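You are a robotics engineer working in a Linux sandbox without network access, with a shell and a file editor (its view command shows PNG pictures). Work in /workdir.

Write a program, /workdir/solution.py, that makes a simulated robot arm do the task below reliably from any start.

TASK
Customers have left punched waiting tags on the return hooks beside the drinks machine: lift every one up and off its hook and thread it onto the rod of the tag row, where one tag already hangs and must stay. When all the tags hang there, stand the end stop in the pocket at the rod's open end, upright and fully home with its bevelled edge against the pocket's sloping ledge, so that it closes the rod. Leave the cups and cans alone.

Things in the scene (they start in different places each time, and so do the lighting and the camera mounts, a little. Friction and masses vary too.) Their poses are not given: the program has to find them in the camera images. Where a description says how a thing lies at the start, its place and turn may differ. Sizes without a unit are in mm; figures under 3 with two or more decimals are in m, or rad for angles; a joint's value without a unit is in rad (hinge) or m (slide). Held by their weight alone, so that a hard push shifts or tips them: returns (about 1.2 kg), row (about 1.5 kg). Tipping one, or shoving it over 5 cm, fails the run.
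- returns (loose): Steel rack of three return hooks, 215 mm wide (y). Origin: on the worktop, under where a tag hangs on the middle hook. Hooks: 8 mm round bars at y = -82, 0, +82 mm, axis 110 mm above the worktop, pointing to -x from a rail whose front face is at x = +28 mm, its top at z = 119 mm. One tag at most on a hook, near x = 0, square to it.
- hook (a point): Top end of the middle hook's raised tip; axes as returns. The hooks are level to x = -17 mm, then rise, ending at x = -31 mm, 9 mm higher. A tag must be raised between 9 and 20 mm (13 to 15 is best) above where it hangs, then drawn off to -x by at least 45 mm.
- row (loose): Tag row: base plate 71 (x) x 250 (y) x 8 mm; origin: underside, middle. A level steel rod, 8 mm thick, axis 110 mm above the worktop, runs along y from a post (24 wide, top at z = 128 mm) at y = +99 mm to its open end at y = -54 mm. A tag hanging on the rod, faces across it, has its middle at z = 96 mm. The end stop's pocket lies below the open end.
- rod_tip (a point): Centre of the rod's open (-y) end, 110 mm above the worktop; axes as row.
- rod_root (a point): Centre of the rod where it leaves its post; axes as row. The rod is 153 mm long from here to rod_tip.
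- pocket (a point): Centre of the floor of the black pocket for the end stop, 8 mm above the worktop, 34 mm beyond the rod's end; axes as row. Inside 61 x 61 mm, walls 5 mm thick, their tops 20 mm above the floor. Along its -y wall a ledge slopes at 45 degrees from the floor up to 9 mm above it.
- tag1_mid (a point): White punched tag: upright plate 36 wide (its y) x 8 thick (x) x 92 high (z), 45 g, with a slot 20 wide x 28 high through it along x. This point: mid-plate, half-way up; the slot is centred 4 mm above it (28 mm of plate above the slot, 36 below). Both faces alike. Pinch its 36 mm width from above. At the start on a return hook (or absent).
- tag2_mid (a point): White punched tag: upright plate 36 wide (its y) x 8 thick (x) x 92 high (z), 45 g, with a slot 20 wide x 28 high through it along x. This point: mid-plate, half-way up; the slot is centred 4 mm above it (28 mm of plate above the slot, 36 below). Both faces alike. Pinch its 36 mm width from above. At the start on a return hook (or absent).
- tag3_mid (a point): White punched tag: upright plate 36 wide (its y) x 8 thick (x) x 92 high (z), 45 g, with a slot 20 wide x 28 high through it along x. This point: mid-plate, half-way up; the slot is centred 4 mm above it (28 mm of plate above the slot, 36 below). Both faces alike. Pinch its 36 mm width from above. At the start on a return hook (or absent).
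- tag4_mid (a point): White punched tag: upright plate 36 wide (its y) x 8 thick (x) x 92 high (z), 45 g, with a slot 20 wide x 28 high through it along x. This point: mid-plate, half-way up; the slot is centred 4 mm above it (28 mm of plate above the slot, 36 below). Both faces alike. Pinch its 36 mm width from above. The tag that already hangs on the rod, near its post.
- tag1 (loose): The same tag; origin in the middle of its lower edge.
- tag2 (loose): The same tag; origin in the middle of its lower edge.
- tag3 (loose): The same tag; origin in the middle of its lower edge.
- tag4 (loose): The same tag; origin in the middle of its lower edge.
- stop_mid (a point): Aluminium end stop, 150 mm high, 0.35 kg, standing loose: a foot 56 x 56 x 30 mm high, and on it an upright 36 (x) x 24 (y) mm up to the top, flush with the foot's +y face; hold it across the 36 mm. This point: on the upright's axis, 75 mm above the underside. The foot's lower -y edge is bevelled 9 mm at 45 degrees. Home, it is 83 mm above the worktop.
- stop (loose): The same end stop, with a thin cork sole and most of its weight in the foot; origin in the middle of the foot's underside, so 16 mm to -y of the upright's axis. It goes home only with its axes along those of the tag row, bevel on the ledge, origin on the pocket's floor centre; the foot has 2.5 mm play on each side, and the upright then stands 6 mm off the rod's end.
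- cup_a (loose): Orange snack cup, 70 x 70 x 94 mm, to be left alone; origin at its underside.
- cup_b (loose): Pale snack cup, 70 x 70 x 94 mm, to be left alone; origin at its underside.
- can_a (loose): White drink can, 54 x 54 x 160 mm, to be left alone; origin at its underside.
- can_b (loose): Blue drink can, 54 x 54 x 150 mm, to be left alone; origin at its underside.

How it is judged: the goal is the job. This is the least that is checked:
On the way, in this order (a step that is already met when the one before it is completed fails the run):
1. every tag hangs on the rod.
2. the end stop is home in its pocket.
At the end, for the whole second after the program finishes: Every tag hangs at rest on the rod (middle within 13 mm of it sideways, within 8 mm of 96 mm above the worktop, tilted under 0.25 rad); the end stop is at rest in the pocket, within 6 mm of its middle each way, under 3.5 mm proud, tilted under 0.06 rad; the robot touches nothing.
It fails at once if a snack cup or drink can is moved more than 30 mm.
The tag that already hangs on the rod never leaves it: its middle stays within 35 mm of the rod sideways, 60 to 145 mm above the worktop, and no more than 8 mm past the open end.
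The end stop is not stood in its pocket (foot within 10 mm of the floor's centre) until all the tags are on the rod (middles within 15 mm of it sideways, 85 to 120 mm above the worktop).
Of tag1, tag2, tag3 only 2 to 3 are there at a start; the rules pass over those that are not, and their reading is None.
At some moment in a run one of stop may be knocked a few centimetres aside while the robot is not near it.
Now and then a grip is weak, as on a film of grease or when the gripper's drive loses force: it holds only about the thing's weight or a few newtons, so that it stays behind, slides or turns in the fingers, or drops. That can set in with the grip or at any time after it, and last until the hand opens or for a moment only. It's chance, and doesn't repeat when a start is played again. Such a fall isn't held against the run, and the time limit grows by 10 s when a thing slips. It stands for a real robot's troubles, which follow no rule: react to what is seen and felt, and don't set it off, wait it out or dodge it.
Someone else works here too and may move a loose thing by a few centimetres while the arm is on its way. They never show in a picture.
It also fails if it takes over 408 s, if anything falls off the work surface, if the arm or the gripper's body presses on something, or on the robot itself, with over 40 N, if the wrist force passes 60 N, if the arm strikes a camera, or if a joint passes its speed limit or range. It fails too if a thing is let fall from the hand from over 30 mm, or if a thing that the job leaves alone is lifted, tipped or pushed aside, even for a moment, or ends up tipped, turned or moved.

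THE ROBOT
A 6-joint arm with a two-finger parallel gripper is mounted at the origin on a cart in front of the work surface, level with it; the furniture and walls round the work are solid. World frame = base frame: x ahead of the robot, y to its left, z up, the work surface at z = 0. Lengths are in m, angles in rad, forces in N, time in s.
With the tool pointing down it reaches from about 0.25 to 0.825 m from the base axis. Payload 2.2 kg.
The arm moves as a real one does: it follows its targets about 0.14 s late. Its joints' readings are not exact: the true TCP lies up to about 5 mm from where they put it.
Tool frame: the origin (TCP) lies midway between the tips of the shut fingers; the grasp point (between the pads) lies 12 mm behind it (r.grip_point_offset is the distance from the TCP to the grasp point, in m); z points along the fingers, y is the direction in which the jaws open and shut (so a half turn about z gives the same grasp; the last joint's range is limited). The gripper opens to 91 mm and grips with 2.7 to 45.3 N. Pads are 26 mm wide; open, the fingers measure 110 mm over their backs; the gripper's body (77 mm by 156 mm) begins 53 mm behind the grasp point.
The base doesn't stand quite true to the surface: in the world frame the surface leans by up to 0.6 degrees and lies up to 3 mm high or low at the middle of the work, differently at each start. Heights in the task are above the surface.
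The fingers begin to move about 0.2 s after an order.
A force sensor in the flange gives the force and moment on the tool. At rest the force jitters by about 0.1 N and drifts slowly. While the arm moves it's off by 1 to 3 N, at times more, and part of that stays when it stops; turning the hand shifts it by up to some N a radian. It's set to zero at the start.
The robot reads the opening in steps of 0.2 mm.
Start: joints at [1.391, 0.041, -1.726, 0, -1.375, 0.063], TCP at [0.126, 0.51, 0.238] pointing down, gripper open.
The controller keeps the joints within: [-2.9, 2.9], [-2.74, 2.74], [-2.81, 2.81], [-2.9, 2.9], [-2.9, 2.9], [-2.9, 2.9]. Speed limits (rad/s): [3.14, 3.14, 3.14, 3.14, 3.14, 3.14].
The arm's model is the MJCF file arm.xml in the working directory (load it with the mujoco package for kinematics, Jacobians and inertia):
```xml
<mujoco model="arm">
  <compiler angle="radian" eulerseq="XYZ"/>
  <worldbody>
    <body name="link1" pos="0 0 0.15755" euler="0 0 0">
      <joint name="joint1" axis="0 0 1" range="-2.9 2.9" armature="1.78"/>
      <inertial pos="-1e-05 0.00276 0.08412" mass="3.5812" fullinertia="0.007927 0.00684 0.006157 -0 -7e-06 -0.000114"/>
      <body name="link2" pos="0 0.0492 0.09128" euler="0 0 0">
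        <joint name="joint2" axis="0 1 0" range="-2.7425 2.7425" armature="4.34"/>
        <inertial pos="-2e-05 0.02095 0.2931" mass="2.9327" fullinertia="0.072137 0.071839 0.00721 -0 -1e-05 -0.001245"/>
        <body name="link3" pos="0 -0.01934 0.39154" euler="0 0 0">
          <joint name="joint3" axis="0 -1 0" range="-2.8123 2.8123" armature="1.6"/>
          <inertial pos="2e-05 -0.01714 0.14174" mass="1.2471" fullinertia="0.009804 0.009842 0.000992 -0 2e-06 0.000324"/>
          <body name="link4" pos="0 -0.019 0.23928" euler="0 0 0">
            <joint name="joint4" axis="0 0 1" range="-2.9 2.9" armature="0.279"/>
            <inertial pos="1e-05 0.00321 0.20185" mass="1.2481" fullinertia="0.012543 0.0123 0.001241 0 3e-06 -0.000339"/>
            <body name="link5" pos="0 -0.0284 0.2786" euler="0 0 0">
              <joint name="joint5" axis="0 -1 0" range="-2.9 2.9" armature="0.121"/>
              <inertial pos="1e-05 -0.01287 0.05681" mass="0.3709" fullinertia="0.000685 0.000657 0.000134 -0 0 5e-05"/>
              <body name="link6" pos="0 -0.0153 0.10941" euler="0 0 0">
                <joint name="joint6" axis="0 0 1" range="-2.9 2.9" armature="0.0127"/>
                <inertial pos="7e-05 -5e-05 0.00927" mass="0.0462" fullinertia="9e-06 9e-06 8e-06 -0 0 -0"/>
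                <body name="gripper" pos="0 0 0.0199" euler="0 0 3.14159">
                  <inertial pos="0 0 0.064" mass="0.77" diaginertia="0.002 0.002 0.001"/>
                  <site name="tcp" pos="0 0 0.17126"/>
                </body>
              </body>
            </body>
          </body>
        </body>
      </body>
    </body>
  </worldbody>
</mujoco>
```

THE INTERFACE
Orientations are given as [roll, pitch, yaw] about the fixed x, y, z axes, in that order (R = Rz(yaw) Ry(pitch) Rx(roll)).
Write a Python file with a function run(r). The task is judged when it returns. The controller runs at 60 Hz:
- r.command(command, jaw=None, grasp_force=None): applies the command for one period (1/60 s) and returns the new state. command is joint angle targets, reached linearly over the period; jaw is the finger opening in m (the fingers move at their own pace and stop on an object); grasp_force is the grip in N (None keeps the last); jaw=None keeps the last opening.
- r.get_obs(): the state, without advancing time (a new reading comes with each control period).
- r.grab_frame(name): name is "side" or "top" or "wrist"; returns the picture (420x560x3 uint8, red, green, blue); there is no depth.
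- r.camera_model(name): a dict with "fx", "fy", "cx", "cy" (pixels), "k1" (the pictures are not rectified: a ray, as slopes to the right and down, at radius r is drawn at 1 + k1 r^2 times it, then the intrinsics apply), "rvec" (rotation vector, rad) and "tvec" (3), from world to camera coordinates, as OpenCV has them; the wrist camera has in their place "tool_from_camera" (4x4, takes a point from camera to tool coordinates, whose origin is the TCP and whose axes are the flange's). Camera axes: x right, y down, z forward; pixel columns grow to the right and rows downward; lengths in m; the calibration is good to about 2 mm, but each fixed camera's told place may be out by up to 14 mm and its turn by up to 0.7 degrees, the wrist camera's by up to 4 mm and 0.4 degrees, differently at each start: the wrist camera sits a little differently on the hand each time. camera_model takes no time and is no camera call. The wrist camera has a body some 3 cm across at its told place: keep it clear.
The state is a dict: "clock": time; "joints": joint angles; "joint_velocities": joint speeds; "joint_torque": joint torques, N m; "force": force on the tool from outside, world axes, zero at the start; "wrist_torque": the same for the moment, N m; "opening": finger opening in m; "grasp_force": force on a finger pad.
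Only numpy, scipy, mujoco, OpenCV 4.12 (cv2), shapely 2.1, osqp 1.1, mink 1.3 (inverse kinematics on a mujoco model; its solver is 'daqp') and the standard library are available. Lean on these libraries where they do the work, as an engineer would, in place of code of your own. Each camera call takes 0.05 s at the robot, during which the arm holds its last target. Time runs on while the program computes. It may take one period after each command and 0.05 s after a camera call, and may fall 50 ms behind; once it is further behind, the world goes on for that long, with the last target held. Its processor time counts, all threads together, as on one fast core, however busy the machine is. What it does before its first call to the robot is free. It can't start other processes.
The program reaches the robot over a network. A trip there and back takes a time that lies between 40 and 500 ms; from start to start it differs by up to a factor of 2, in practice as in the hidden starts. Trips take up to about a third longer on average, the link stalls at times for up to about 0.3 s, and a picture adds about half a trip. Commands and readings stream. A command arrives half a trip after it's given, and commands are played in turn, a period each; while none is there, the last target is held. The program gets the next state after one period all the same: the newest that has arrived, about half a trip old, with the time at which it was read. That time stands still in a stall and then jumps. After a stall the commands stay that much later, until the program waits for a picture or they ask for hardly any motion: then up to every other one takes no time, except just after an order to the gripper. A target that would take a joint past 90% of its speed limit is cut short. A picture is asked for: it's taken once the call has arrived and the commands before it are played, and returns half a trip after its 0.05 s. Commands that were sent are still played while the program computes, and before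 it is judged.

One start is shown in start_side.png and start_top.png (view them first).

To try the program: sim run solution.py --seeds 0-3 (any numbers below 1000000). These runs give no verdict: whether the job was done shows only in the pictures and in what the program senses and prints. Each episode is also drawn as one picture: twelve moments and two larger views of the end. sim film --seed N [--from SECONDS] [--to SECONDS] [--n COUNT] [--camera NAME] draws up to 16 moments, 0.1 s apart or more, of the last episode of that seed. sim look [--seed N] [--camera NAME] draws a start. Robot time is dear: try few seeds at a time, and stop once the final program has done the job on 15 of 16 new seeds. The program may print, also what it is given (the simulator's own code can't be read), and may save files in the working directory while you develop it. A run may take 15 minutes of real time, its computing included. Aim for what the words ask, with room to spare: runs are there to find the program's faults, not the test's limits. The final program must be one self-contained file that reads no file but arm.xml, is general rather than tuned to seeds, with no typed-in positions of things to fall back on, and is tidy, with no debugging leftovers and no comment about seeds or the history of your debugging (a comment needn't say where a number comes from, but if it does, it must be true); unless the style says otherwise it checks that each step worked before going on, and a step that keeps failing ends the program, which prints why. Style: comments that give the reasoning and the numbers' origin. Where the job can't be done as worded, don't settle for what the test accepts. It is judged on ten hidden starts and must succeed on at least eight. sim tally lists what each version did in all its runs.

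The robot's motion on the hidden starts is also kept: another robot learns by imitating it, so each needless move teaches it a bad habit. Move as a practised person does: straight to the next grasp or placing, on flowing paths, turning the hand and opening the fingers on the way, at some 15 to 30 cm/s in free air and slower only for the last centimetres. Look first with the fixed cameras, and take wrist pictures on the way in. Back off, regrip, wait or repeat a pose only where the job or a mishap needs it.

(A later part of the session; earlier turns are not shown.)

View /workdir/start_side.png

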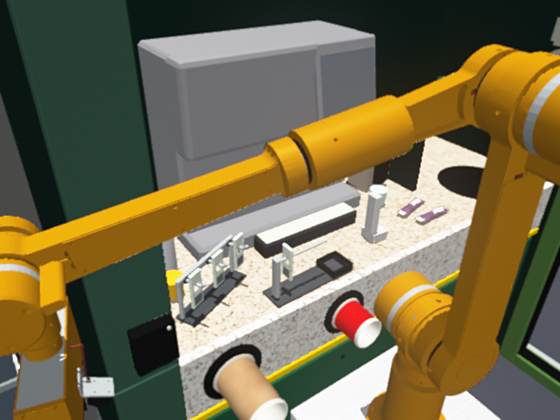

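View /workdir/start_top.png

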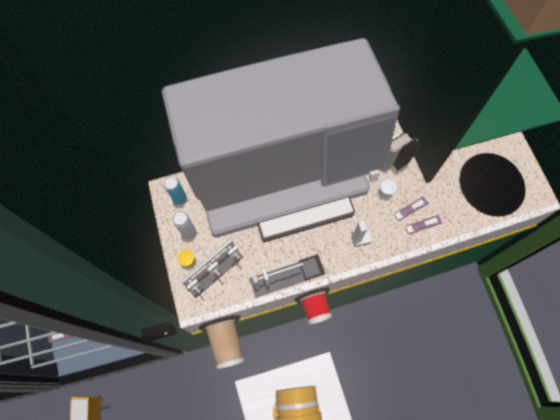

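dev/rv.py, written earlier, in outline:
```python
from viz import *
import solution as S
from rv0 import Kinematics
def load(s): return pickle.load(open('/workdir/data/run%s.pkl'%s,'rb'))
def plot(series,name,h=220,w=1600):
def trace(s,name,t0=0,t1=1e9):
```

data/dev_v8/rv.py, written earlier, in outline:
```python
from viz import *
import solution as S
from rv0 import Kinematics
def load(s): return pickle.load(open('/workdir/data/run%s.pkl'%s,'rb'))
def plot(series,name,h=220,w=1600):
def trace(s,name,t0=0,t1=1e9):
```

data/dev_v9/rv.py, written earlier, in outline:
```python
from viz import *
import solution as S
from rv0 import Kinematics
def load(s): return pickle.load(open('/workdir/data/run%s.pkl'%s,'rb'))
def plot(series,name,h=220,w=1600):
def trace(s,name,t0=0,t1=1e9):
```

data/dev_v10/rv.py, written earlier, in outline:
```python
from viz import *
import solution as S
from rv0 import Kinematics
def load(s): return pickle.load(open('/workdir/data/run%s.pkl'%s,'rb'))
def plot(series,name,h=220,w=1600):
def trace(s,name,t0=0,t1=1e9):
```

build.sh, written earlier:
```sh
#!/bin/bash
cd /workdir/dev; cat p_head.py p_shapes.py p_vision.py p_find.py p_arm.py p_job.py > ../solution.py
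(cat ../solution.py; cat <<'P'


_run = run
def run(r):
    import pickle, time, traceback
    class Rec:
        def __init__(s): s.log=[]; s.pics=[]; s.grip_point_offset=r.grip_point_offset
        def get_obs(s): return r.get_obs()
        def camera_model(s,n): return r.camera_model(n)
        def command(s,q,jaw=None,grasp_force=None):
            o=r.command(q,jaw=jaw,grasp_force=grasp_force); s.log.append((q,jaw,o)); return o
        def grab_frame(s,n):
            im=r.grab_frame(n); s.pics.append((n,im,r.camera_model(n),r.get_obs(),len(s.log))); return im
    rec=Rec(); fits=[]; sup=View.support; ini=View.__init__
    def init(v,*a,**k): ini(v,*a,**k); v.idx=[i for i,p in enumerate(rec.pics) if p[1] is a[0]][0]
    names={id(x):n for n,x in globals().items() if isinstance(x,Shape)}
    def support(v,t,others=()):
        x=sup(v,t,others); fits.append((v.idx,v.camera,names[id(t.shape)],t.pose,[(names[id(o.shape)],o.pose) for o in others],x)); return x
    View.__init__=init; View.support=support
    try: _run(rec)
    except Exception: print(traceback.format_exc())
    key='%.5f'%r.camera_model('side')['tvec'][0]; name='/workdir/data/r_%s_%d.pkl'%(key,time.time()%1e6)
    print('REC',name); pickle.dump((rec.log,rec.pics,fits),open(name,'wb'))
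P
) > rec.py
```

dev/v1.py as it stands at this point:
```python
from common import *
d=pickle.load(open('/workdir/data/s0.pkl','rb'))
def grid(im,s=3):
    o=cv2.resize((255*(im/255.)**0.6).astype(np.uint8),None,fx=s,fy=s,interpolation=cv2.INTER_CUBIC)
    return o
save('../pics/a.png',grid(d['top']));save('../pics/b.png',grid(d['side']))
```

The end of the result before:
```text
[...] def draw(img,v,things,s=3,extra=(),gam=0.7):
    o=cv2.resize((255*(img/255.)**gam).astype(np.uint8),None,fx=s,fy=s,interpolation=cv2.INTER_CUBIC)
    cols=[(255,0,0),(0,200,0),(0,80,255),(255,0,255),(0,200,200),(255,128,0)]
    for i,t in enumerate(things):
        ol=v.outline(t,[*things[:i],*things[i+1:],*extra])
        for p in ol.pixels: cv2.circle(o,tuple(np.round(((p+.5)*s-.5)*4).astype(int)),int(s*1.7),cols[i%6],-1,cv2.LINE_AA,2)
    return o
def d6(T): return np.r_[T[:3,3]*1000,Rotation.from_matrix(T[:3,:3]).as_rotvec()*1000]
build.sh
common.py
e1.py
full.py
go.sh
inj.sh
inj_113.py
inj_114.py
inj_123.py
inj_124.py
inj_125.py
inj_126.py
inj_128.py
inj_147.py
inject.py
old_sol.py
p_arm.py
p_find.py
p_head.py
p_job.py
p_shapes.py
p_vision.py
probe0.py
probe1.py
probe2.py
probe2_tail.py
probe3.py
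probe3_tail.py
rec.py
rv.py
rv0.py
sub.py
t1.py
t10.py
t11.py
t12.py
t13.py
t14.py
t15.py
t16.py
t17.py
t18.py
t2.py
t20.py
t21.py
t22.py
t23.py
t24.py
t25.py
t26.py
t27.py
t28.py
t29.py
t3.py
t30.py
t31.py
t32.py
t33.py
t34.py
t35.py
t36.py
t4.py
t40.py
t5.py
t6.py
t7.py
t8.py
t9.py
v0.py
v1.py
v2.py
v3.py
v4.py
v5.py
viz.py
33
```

```bash
cd /workdir/dev && cat > t41.py <<'E'
from rv import *
import glob,os,sys
import old_sol as O
def things(M,l): return [M.Thing(getattr(M,a),b) for a,b in l]
for f in sorted(glob.glob('../data/r_*.pkl'),key=os.path.getmtime):
    log,pics,fits=pickle.load(open(f,'rb'))
    idx=[i for i in sorted({x[0] for x in fits if x[2]=='STOP'}) if pics[i][0]=='wrist' and pics[i][3]['grasp_force']>5]
    if not idx: continue
    for M in (O,S):
        held=None; out=[]
        for n,i in enumerate(idx[:3]):
            x=[y for y in fits if y[0]==i and y[2]=='STOP'][0]; p=pics[i]
            tool=x[4][0][1]@shift(y=-p[3]['opening']/2); v=M.View(p[1],p[2],x[1],350)
            if held is None: held=inv(tool)@x[3]
            fit=M.find_held(v,tool,M.Thing(M.STOP,tool@held),things(M,x[4]),len(x[4])>2)
            d=d6(inv(held)@inv(tool)@fit.pose); held=inv(tool)@fit.pose
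            out.append('%s %.2f'%(np.round(d,1),fit.support))
        print(f[10:17] if M is O else '   new ',' | '.join(out))
E
python t41.py
```

```text
0.21869 [-0.   4.  -0.3 31.5  0.7  2.2] 0.86 | [ 0.1  0.7 -0.1  4.8 -0.5 -0.1] 0.81 | [-0.1  0.3  0.4  3.2  0.1  0.2] 0.94
   new  [-0.   4.1 -0.5 31.7  0.7  1.7] 0.73 | [ 0.1  0.7 -0.1  5.  -0.5  0.1] 0.69 | [-0.1  0.9  0.3  7.   0.2  0.3] 0.78
0.21096 [ 0.  -0.1  0.1 -1.8 -0.1 -0.3] 0.80 | [ 0.  -0.6  0.4 -2.7 -0.2  0.3] 0.91 | [-0.1 -0.2  0.4 -1.1  0.3 -0.3] 0.95
   new  [ 0.  -0.1  0.1 -1.8 -0.   2.2] 0.73 | [ 0.  -0.5  0.5 -2.9 -0.2  0.6] 0.83 | [-0.1 -0.3  0.3 -1.2  0.3 -0.2] 0.85
0.21869 [0.  0.2 0.4 1.4 0.1 2.8] 0.88 | [ 0.  -0.2  0.2 -1.7 -0.2 -0.6] 0.87 | [-0.   0.1  0.2  0.1  0.  -0.2] 0.97
   new  [0.  0.3 0.3 1.4 0.2 1.7] 0.74 | [ 0.1 -0.2  0.2 -1.7 -0.2 -0.5] 0.73 | [ 0.   0.4  0.2  2.5 -0.  -0.3] 0.77
0.22294 [ 0.  -0.1 -0.1  0.8 -0.6  0.7] 0.93 | [ 0.   0.   0.1 -0.6 -0.2 -0. ] 0.79 | [-0.   0.   0.1  0.1  0.   0. ] 0.67
   new  [ 0.  -0.1 -0.3 -1.3 -0.6 -1. ] 0.80 | [ 0.1 -0.1  0.2 -0.5 -0.2  0. ] 0.67 | [-0.  -0.   0.1  0.2 -0.   0. ] 0.48
0.22391 [ 0.3 -0.3  1.9  0.7 -4.3 -0.2] 0.84 | [-0.  -0.5  0.2 -3.2 -0.1 -0.9] 0.95 | [ 0.  -0.1  0.3 -0.5 -0.1 -0.3] 0.96
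   new  [ 0.3 -0.3  1.9  1.  -4.3  0.3] 0.67 | [-0.  -0.4  0.3 -3.2 -0.1 -0.9] 0.75 | [ 0.  -0.1  0.3 -0.6 -0.1 -0.3] 0.75
0.21869 [-0.2  0.5  1.3  5.2  3.   3.5] 0.88 | [ 0.1 -0.2  0.3 -1.8 -0.1 -0. ] 0.87 | [-0.   0.1  0.3 -0.2  0.1 -0.2] 0.96
   new  [-0.2  0.5  1.2  5.1  3.   2. ] 0.74 | [ 0.1 -0.1  0.2 -1.3 -0.1 -0.2] 0.72 | [-0.   0.   0.3 -0.1  0.1 -0.2] 0.77
0.22391 [ 0.1 -0.1  0.3  0.5 -0.9 -1. ] 0.83 | [ 0.  -0.5  0.5 -4.  -0.3  0.6] 0.95 | [-0.  -0.1  0.2 -0.2 -0.  -0.2] 0.96
   new  [ 0.1 -0.1  0.3  0.7 -0.8  0.1] 0.66 | [ 0.1 -0.5  0.5 -4.2 -0.3  0.5] 0.75 | [-0.  -0.1  0.2 -0.2 -0.  -0.3] 0.76
0.21676 [-0.1 -0.  -0.1 -0.6  0.7  1.9] 0.97 | [ 0.  -0.   0.1 -0.   0.1 -0.1] 0.98 | [-0.  -0.   0.  -0.3  0.1  0. ] 0.98
   new  [-0.1 -0.1 -0.2 13.7  1.3  1.5] 0.80 | [-0.  -0.1  0.  -0.7 -0.   0. ] 0.81 | [-0.  -0.   0.  -0.2 -0.  -0.1] 0.82
0.23109 [-0.1  0.2  0.5 -0.4  1.6  1.1] 0.92 | [-0.   0.1  0.4  0.2  0.2 -0.4] 0.94 | [ 0.   0.4  0.2  1.9  0.1 -0.3] 0.94
   new  [ -0.2  -0.2  -0.7 -11.6   2.9  -1.6] 0.77 | [-0.   0.1  0.3 -0.1  0.1 -0.4] 0.76 | [-0.   0.2  0.2  0.8  0.1 -0.6] 0.70
0.24421 [-0.1  1.  -0.2  7.8  0.9 -0.2] 0.83 | [ 0.   0.1  0.   0.6 -0.2  0.3] 0.92 | [ 0.   0.   0.1  0.3 -0.   0.1] 0.92
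   new  [-0.   3.1  0.4 24.4  0.3 -0.2] 0.76 | [-0.   0.2  0.   1.   0.  -0.1] 0.82 | [-0.   0.1  0.1  0.6  0.  -0. ] 0.85
0.22936 [ 0.  -0.1 -0.4 -0.2  9.3 -2.5] 0.68 | [-0.2 -0.   0.6 -0.1 -0.3 -0.1] 0.89 | [-0.5  0.   0.5 -0.1  1.2  0. ] 0.93
   new  [  0.5  -0.2  -1.3  -1.9 -16.7  -2.7] 0.59 | [-0.2  0.   0.6 -0.1 -0.5 -0.3] 0.75 | [-0.6  0.   0.6 -0.2  3.5  0.2] 0.78
0.22573 [ 0.1 -0.1  0.4  1.2 -1.2  1.8] 0.95 | [-0.1 -0.7  0.3 -3.9  0.1 -0.6] 0.95 | [-0.  -0.1  0.2 -0.7  0.1 -0.5] 0.97
   new  [ 0.1  0.2 -0.7 12.4 -2.6  2.2] 0.77 | [-0.1 -0.4 -0.  -1.4 -0.  -0.4] 0.77 | [-0.1 -0.1  0.1 -0.8  0.  -0.6] 0.77
0.21658 [ 0.  -0.   0.1 -0.7 -0.1  1.5] 0.89 | [ 0.1  1.4 -1.1 12.   0.2 -0.9] 0.90 | [-0.1 -0.  -0.6  2.5  0.4 -1.1] 0.96
   new  [ 0.  -0.1  0.1 -0.3 -0.4  0.2] 0.82 | [ 0.1  1.6 -1.1 12.3  0.2 -0.8] 0.84 | [-0.1 -0.  -0.6  2.3  0.5 -0.9] 0.87
0.23704 [ 0.  -0.1  0.4 -0.6  0.1  2.2] 0.90 | [ 0.1 -0.2  0.3 -1.5 -0.3 -0.1] 0.94 | [ 0.   0.   0.2  0.2 -0.2 -0.5] 0.95
   new  [ 0.  -0.1  0.4 -0.6 -0.1  0.8] 0.84 | [ 0.1 -0.1  0.3 -1.4 -0.3 -0.1] 0.87 | [ 0.  -0.   0.2  0.1 -0.2 -0.5] 0.88
0.24609 [ 0.1 -0.  -0.3 -0.5 -1.7 -0.9] 0.82 | [-0.1 -0.1  0.6 -0.3  1.9  1.1] 0.86 | [ 0.8  0.   0.1  0.2 -4.6  0.5] 0.93
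   new  [-0.  -0.2 -1.5 -1.6  6.1 -0.4] 0.80 | [-0.  -0.1  0.7 -0.3  0.8  1.2] 0.80 | [ 0.3  0.1  0.1  0.2 -1.1 -0.1] 0.86
0.21319 [ 0.  -0.   0.1 -0.1 -0.9  0.1] 0.82
   new  [ 0.3 -0.1 -0.3 -0.3  0.9  1.2] 0.78
0.21319 [-0.2 -0.2 -0.9 -1.6  0.3  2.8] 0.83
   new  [ 0.  -0.3 -1.2 -1.5  2.3  2.8] 0.78
0.22301 [-0.   0.  -0.1  2.5  0.3  4.7] 0.63 | [-0.2  4.3 -0.5 56.8  1.8 -4.3] 0.88 | [ 0.   0.   0.   0.4 -0.1  0. ] 0.87
   new  [ 0.1  0.  -0.9 17.7  0.6  4.2] 0.65 | [-0.   0.   0.1 -0.3  0.   0.2] 0.71 | [-0.   0.2 -0.   2.1  0.1 -0.6] 0.66
0.23278 [-0.   0.1  0.3  0.3  0.5  1. ] 0.96 | [-0.   0.1  0.2  0.5  0.1 -0.3] 0.97 | [-0.  -0.   0.1 -0.2  0.  -0.2] 0.97
   new  [-0.   0.2  0.1 -0.   0.5 -1.3] 0.79 | [-0.   0.5  0.1  3.6  0.1 -0.3] 0.78 | [-0.  -0.1  0.2 -0.3  0.  -0.2] 0.77
0.24842 [-0.1  0.   0.1 -0.1  1.   0.6] 0.86 | [ 0.   0.2  0.2  0.5 -0.1 -0.2] 0.95 | [-0.  -0.   0.1 -0.3 -0.  -0.1] 0.97
   new  [ -0.1  -0.4  -1.1 -12.3   2.1  -2. ] 0.74 | [ 0.   0.   0.2 -0.5 -0.1 -0.3] 0.77 | [-0.  -0.5  0.1 -3.1 -0.1 -0.3] 0.73
0.23868 [-0.   0.   0.2  0.1  0.2 -0.6] 0.77 | [-0.  -0.1  0.1 -0.9  0.  -0.4] 0.97 | [-0.   0.   0.1  0.1  0.1 -0.3] 0.97
   new  [-0.  -0.1  0.2 -0.5 -0.1 -1.4] 0.70 | [-0.  -0.1  0.1 -1.   0.1 -0.3] 0.86 | [-0.   0.   0.1 -0.   0.1 -0.3] 0.86
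```

```bash
cd /workdir/dev && cat > t42.py <<'E'
from rv import *
import glob,os,sys
import old_sol as O
def things(M,l): return [M.Thing(getattr(M,a),b) for a,b in l]
ims=[]
for f in sorted(glob.glob('../data/r_*.pkl'),key=os.path.getmtime):
    log,pics,fits=pickle.load(open(f,'rb'))
    idx=[i for i in sorted({x[0] for x in fits if x[2]=='STOP'}) if pics[i][0]=='wrist' and pics[i][3]['grasp_force']>5]
    if len(idx)<3: continue
    i=idx[1]; x=[y for y in fits if y[0]==i and y[2]=='STOP'][0]; p=pics[i]; v=View(p[1],p[2],x[1],350)
    o=cv2.resize(p[1][170:370,190:350],None,fx=2.2,fy=2.2,interpolation=cv2.INTER_CUBIC)
    ol=v.outline(Thing(STOP,x[3]),things(S,x[4])); of,w=v.edges_near(ol,3); m=(w*np.exp(-.5*of**2)).max(1)
    for q,mm in zip(ol.pixels,m): cv2.circle(o,tuple(np.round(((q-(190,170)+.5)*2.2-.5)*4).astype(int)),4,(0,255,0) if mm>.5 else (255,0,0),-1,cv2.LINE_AA,2)
    ims.append(o)
ims=ims[-15:]
save('../pics/a.png',np.vstack([np.hstack(ims[i:i+5]) for i in range(0,15,5)]))
E
python t42.py
```

View /workdir/pics/a.png

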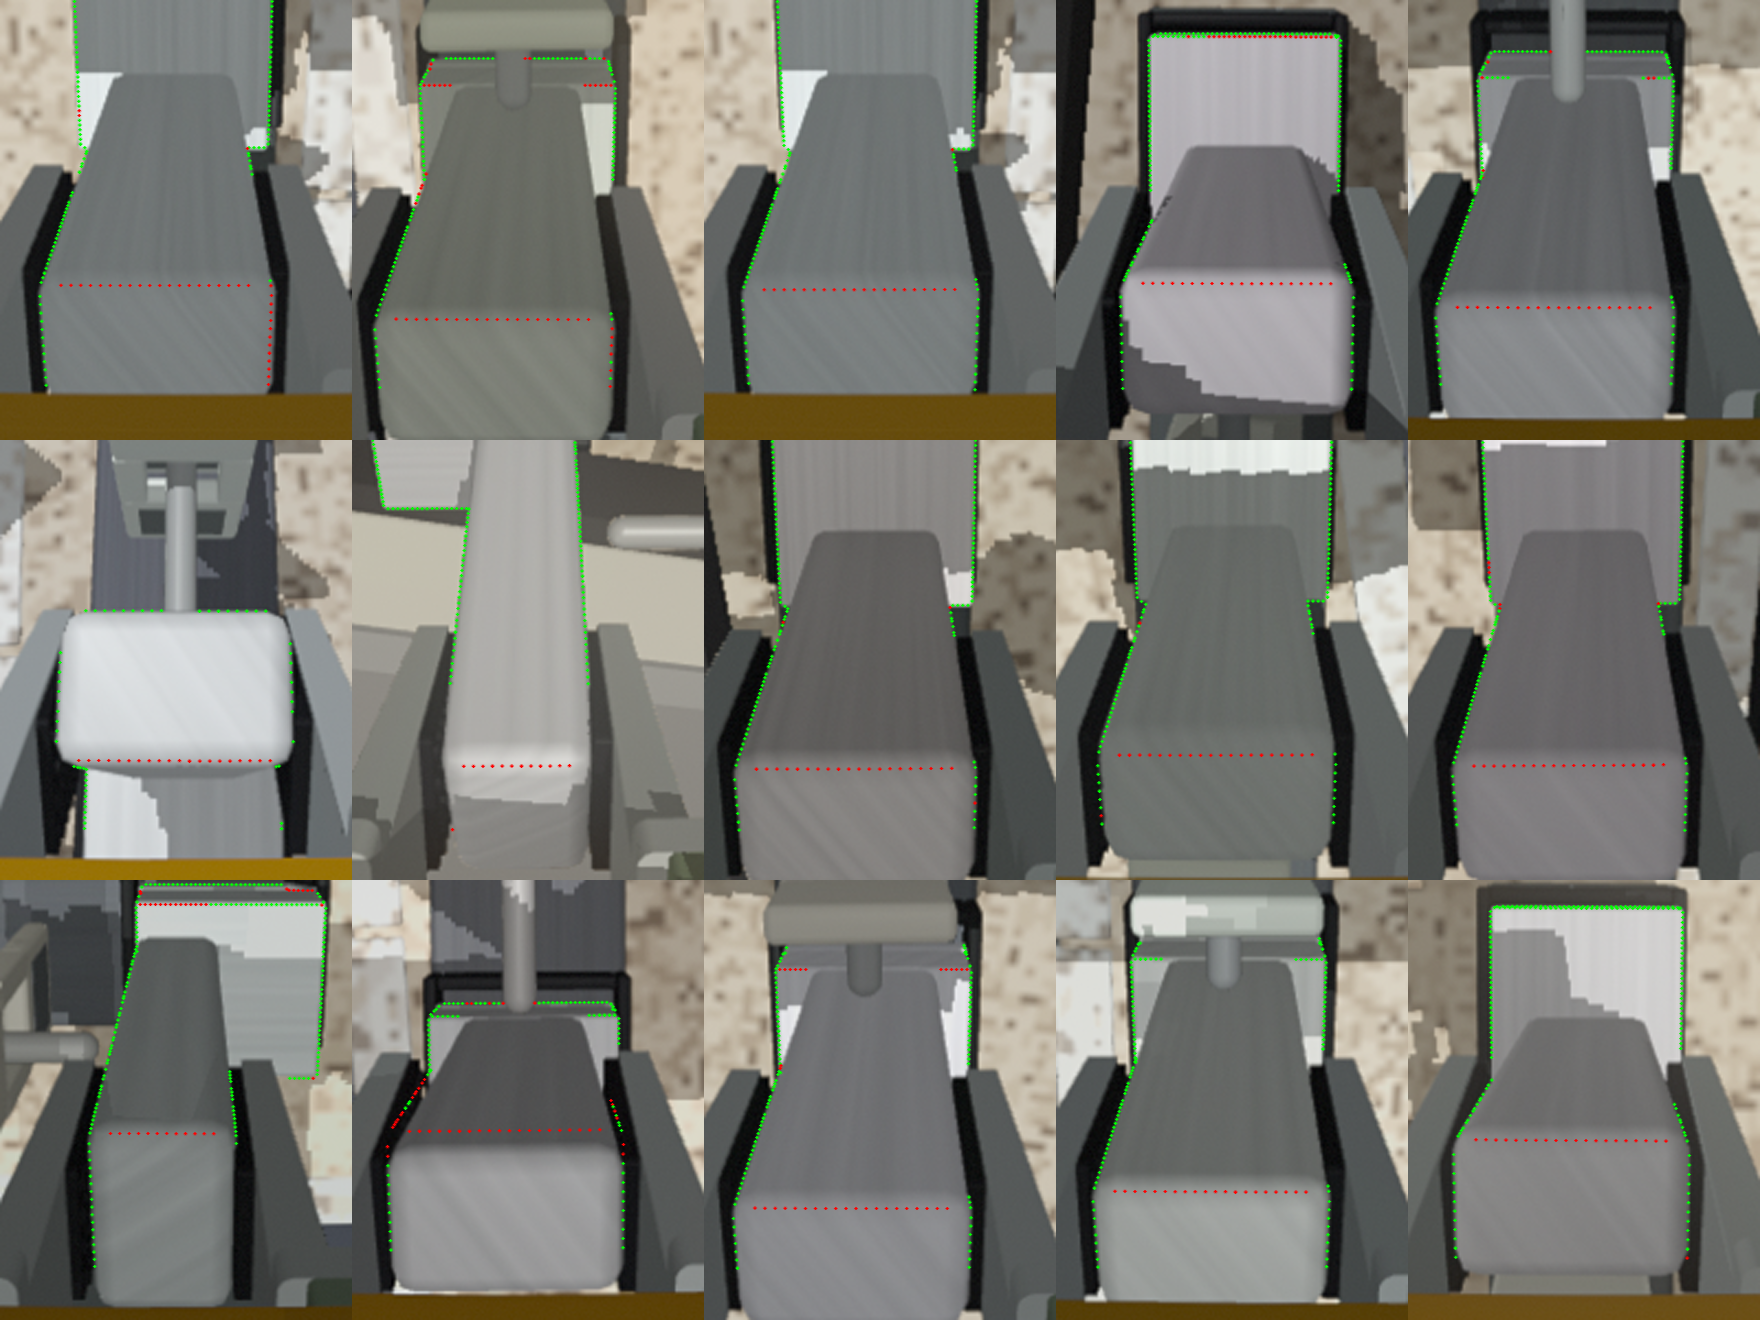

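```bash
cd /workdir/dev && cp ../data/dev_v10/p_shapes.py ../data/dev_v10/p_vision.py . && cd .. && dev/build.sh && cd dev && grep -n "level(" p_*.py; cat > t43.py <<'E'
from rv import *
import glob,os,sys
def things(l): return [Thing(getattr(S,a),b) for a,b in l]
res=[]
for f in sorted(glob.glob('../data/r_*.pkl'),key=os.path.getmtime):
    log,pics,fits=pickle.load(open(f,'rb'))
    allx=sorted({x[0] for x in fits if x[2]=='STOP'})
    idx=[i for i in allx if pics[i][0]=='wrist' and pics[i][3]['grasp_force']>5]
    if len(idx)<3: continue
    j=max(i for i in allx if i<idx[0]); p=pics[j]
    x=max([y for y in fits if y[0]==j and y[2]=='STOP'],key=lambda y:y[5][0]+0.01*(y[5][1] if isinstance(y[5][1],float) else 0)); v=View(p[1],p[2],x[1],350); o=things(x[4])
    row=[b for a,b in x[4] if a=='ROW'][0]; rack=[b for a,b in x[4] if a=='RACK'][0]
    near=min(row,rack,key=lambda F:distance(F,x[3]))
    # tool at grip
    k=next(n for n,l in enumerate(log) if l[2]['clock']>p[3]['clock'] and l[2]['grasp_force']>5); toolg=A.forward(log[k][2]['joints'])
    i=idx[2]; y=[y for y in fits if y[0]==i and y[2]=='STOP'][0]; tool=y[4][0][1]@shift(y=-pics[i][3]['opening']/2); held=inv(tool)@y[3]
    out=[]
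    L=inv(near)@x[3]; G=near@shift(*L[:2,3])@about_z(yaw_of(L)); G0=at_height(G,near[2,3])
    for g,sig in ((None,None),(G0,(.01,.01,.003,.002,.002,.1)),(G,(.01,.01,.002,.002,.002,.1)),(G,(.01,.01,.001,.001,.001,.1))):
        ft=v.judge(Thing(STOP,x[3]),o) if g is None else settle(v,Thing(STOP,g),sig,o)
        e=d6(inv(inv(toolg)@ft.pose)@held); out.append(np.r_[e,ft.support*100,ft.evidence])
    res.append(out); print(f[10:17],*[np.round(e[[0,1,2,3,4,6,7]]).astype(int) for e in out])
res=np.array(res); print(res.mean(0)); print(res.std(0))
E
python t43.py
```

```text
p_find.py:102:    guesses = [level(thing.pose) @ about_z(angle) for angle in either_side(turn, turn_step)]
p_head.py:79:def level(T):
Traceback (most recent call last):
  File "/workdir/dev/t43.py", line 12, in <module>
    row=[b for a,b in x[4] if a=='ROW'][0]; rack=[b for a,b in x[4] if a=='RACK'][0]
        ~~~~~~~~~~~~~~~~~~~~~~~~~~~~~~~^^^
IndexError: list index out of range
```

```bash
cd /workdir/dev && sed -i "s/    row=\[b for a,b in x\[4\] if a=='ROW'\]\[0\]; rack=.*/    row,rack=[max([y for y in fits if y[2]==n and y[0]==max(z[0] for z in fits if z[2]==n and z[0]<=j)],key=lambda y:y[5][0])[3] for n in ('ROW','RACK')]/" t43.py && python t43.py
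```

```text
0.21869 [  0  16   3 106  -2  82  17] [  2  16   3 101 -17  64  11] [  2  15   2 102 -17  63  10] [  2  14  -1 100 -21  53   5]
0.21096 [  0  -1   1 -19  -1  91  30] [  0   0   1 -23   0  90  29] [  0   0   1 -23   0  90  29] [  0   0   0 -24   1  89  29]
0.21869 [ 0  1  3  9  1 87 17] [  1   1   2   4 -15  63   8] [  1   0   1   5 -15  62   7] [  1  -1  -1   2 -18  53   4]
0.22294 [ 1  8  4 65 -9 94 24] [ 1  8  4 67 -6 94 24] [ 1  8  4 67 -6 93 24] [ 1  7  3 68 -5 91 23]
0.22391 [ 0  0  1 -5 -1 78 15] [ 0  0  1 17 -7 72 11] [ 0  0  1 17 -8 72 11] [ 0  0  1 18 -9 72 11]
0.21869 [ 0  0  1  5  1 87 18] [  1   0   1  -2 -14  61   7] [  1   0   1  -2 -14  60   7] [  1  -1  -1  -5 -18  51   3]
0.22391 [ 0 -1  3 -3 -2 78 15] [ 0  0  3 18 -9 71 11] [  0   0   1  18 -10  72  11] [  1   0   1  18 -11  72  11]
0.21676 [  0   0   0 -13   1  97  20] [  0   0   0 -13   4  95  20] [  0   0   0 -13   4  95  20] [ -1   0   0 -13   5  94  19]
0.23109 [ 0  0  2  9  4 90 19] [ 0  0  2  7  3 88 18] [ 0  0  2  7  3 88 18] [ 0  0  1  6  1 85 16]
0.24421 [ 0  1 -2  4  1 98 21] [ 0  0 -3  0  2 97 20] [ 0  0 -2  0  2 97 20] [ 0  0 -2 -1  2 96 20]
0.22936 [ 0 -1  1 -3 19 94 18] [ 0 -1  1 -4 21 97 19] [ 0 -1  1 -4 21 97 19] [ 0 -1  1 -5 21 97 19]
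0.22573 [ 0 -1  2 -7 -3 90 22] [ 0 -1  3 -6  2 88 20] [ 0 -1  2 -6  2 87 20] [ 0  0  2 -6  4 84 19]
0.21658 [ 0  1  0 -1  0 96 22] [ 0  1 -1  2  3 95 22] [ 0  1 -1  2  3 95 22] [ 0  1 -1  2  5 93 21]
0.23704 [  0   0   2 -12  -1  97  25] [  0   0   1 -13  -1  96  25] [  0   0   1 -13  -1  96  25] [  0   0   0 -14  -1  95  24]
0.24609 [ -1   0   1   0 -11  79  15] [-1  0  1  6 -6 78 15] [-1  0  0  6 -6 78 15] [ 0  0 -1  6 -4 75 14]
0.22301 [-1  4  1 48  8 94 16] [ 0  3 -1 38 -1 86 14] [ 0  3 -1 38 -1 86 14] [ 0  3 -1 38 -1 86 14]
0.23278 [ 0  1  3  6  2 86 16] [ 0  0  2  9 32 67  8] [-1  1  7  6 28 50  4] [-3  0  3  7 31 45  3]
0.24842 [ 0  1  2 12  5 96 20] [ 0  1  3  5  4 94 19] [ 0  1  3  5  4 93 19] [ 0  0  1  4  4 86 17]
0.23868 [ 0 -1  4 -1  1 78 16] [ 0  0  2 -6 11 75 14] [ 0  0  1 -6 11 75 14] [ 0  0  1 -6 13 74 13]
[[ 0.    1.52  1.69 10.52  0.62 -0.28 88.94 19.32]
 [ 0.21  1.44  1.34 10.83  0.25 -0.97 82.64 16.64]
 [ 0.15  1.44  1.19 10.79 -0.02  1.65 81.57 16.31]
 [ 0.08  1.15  0.38 10.25 -0.08  1.32 78.44 14.97]]
[[ 0.41  3.93  1.52 29.7   6.06  5.66  6.93  3.9 ]
 [ 0.7   3.82  1.55 28.84 11.63  9.53 12.69  6.1 ]
 [ 0.77  3.73  1.84 28.98 11.18 14.   14.42  6.53]
 [ 0.98  3.47  1.39 28.95 12.63 22.21 16.5   7.24]]
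```

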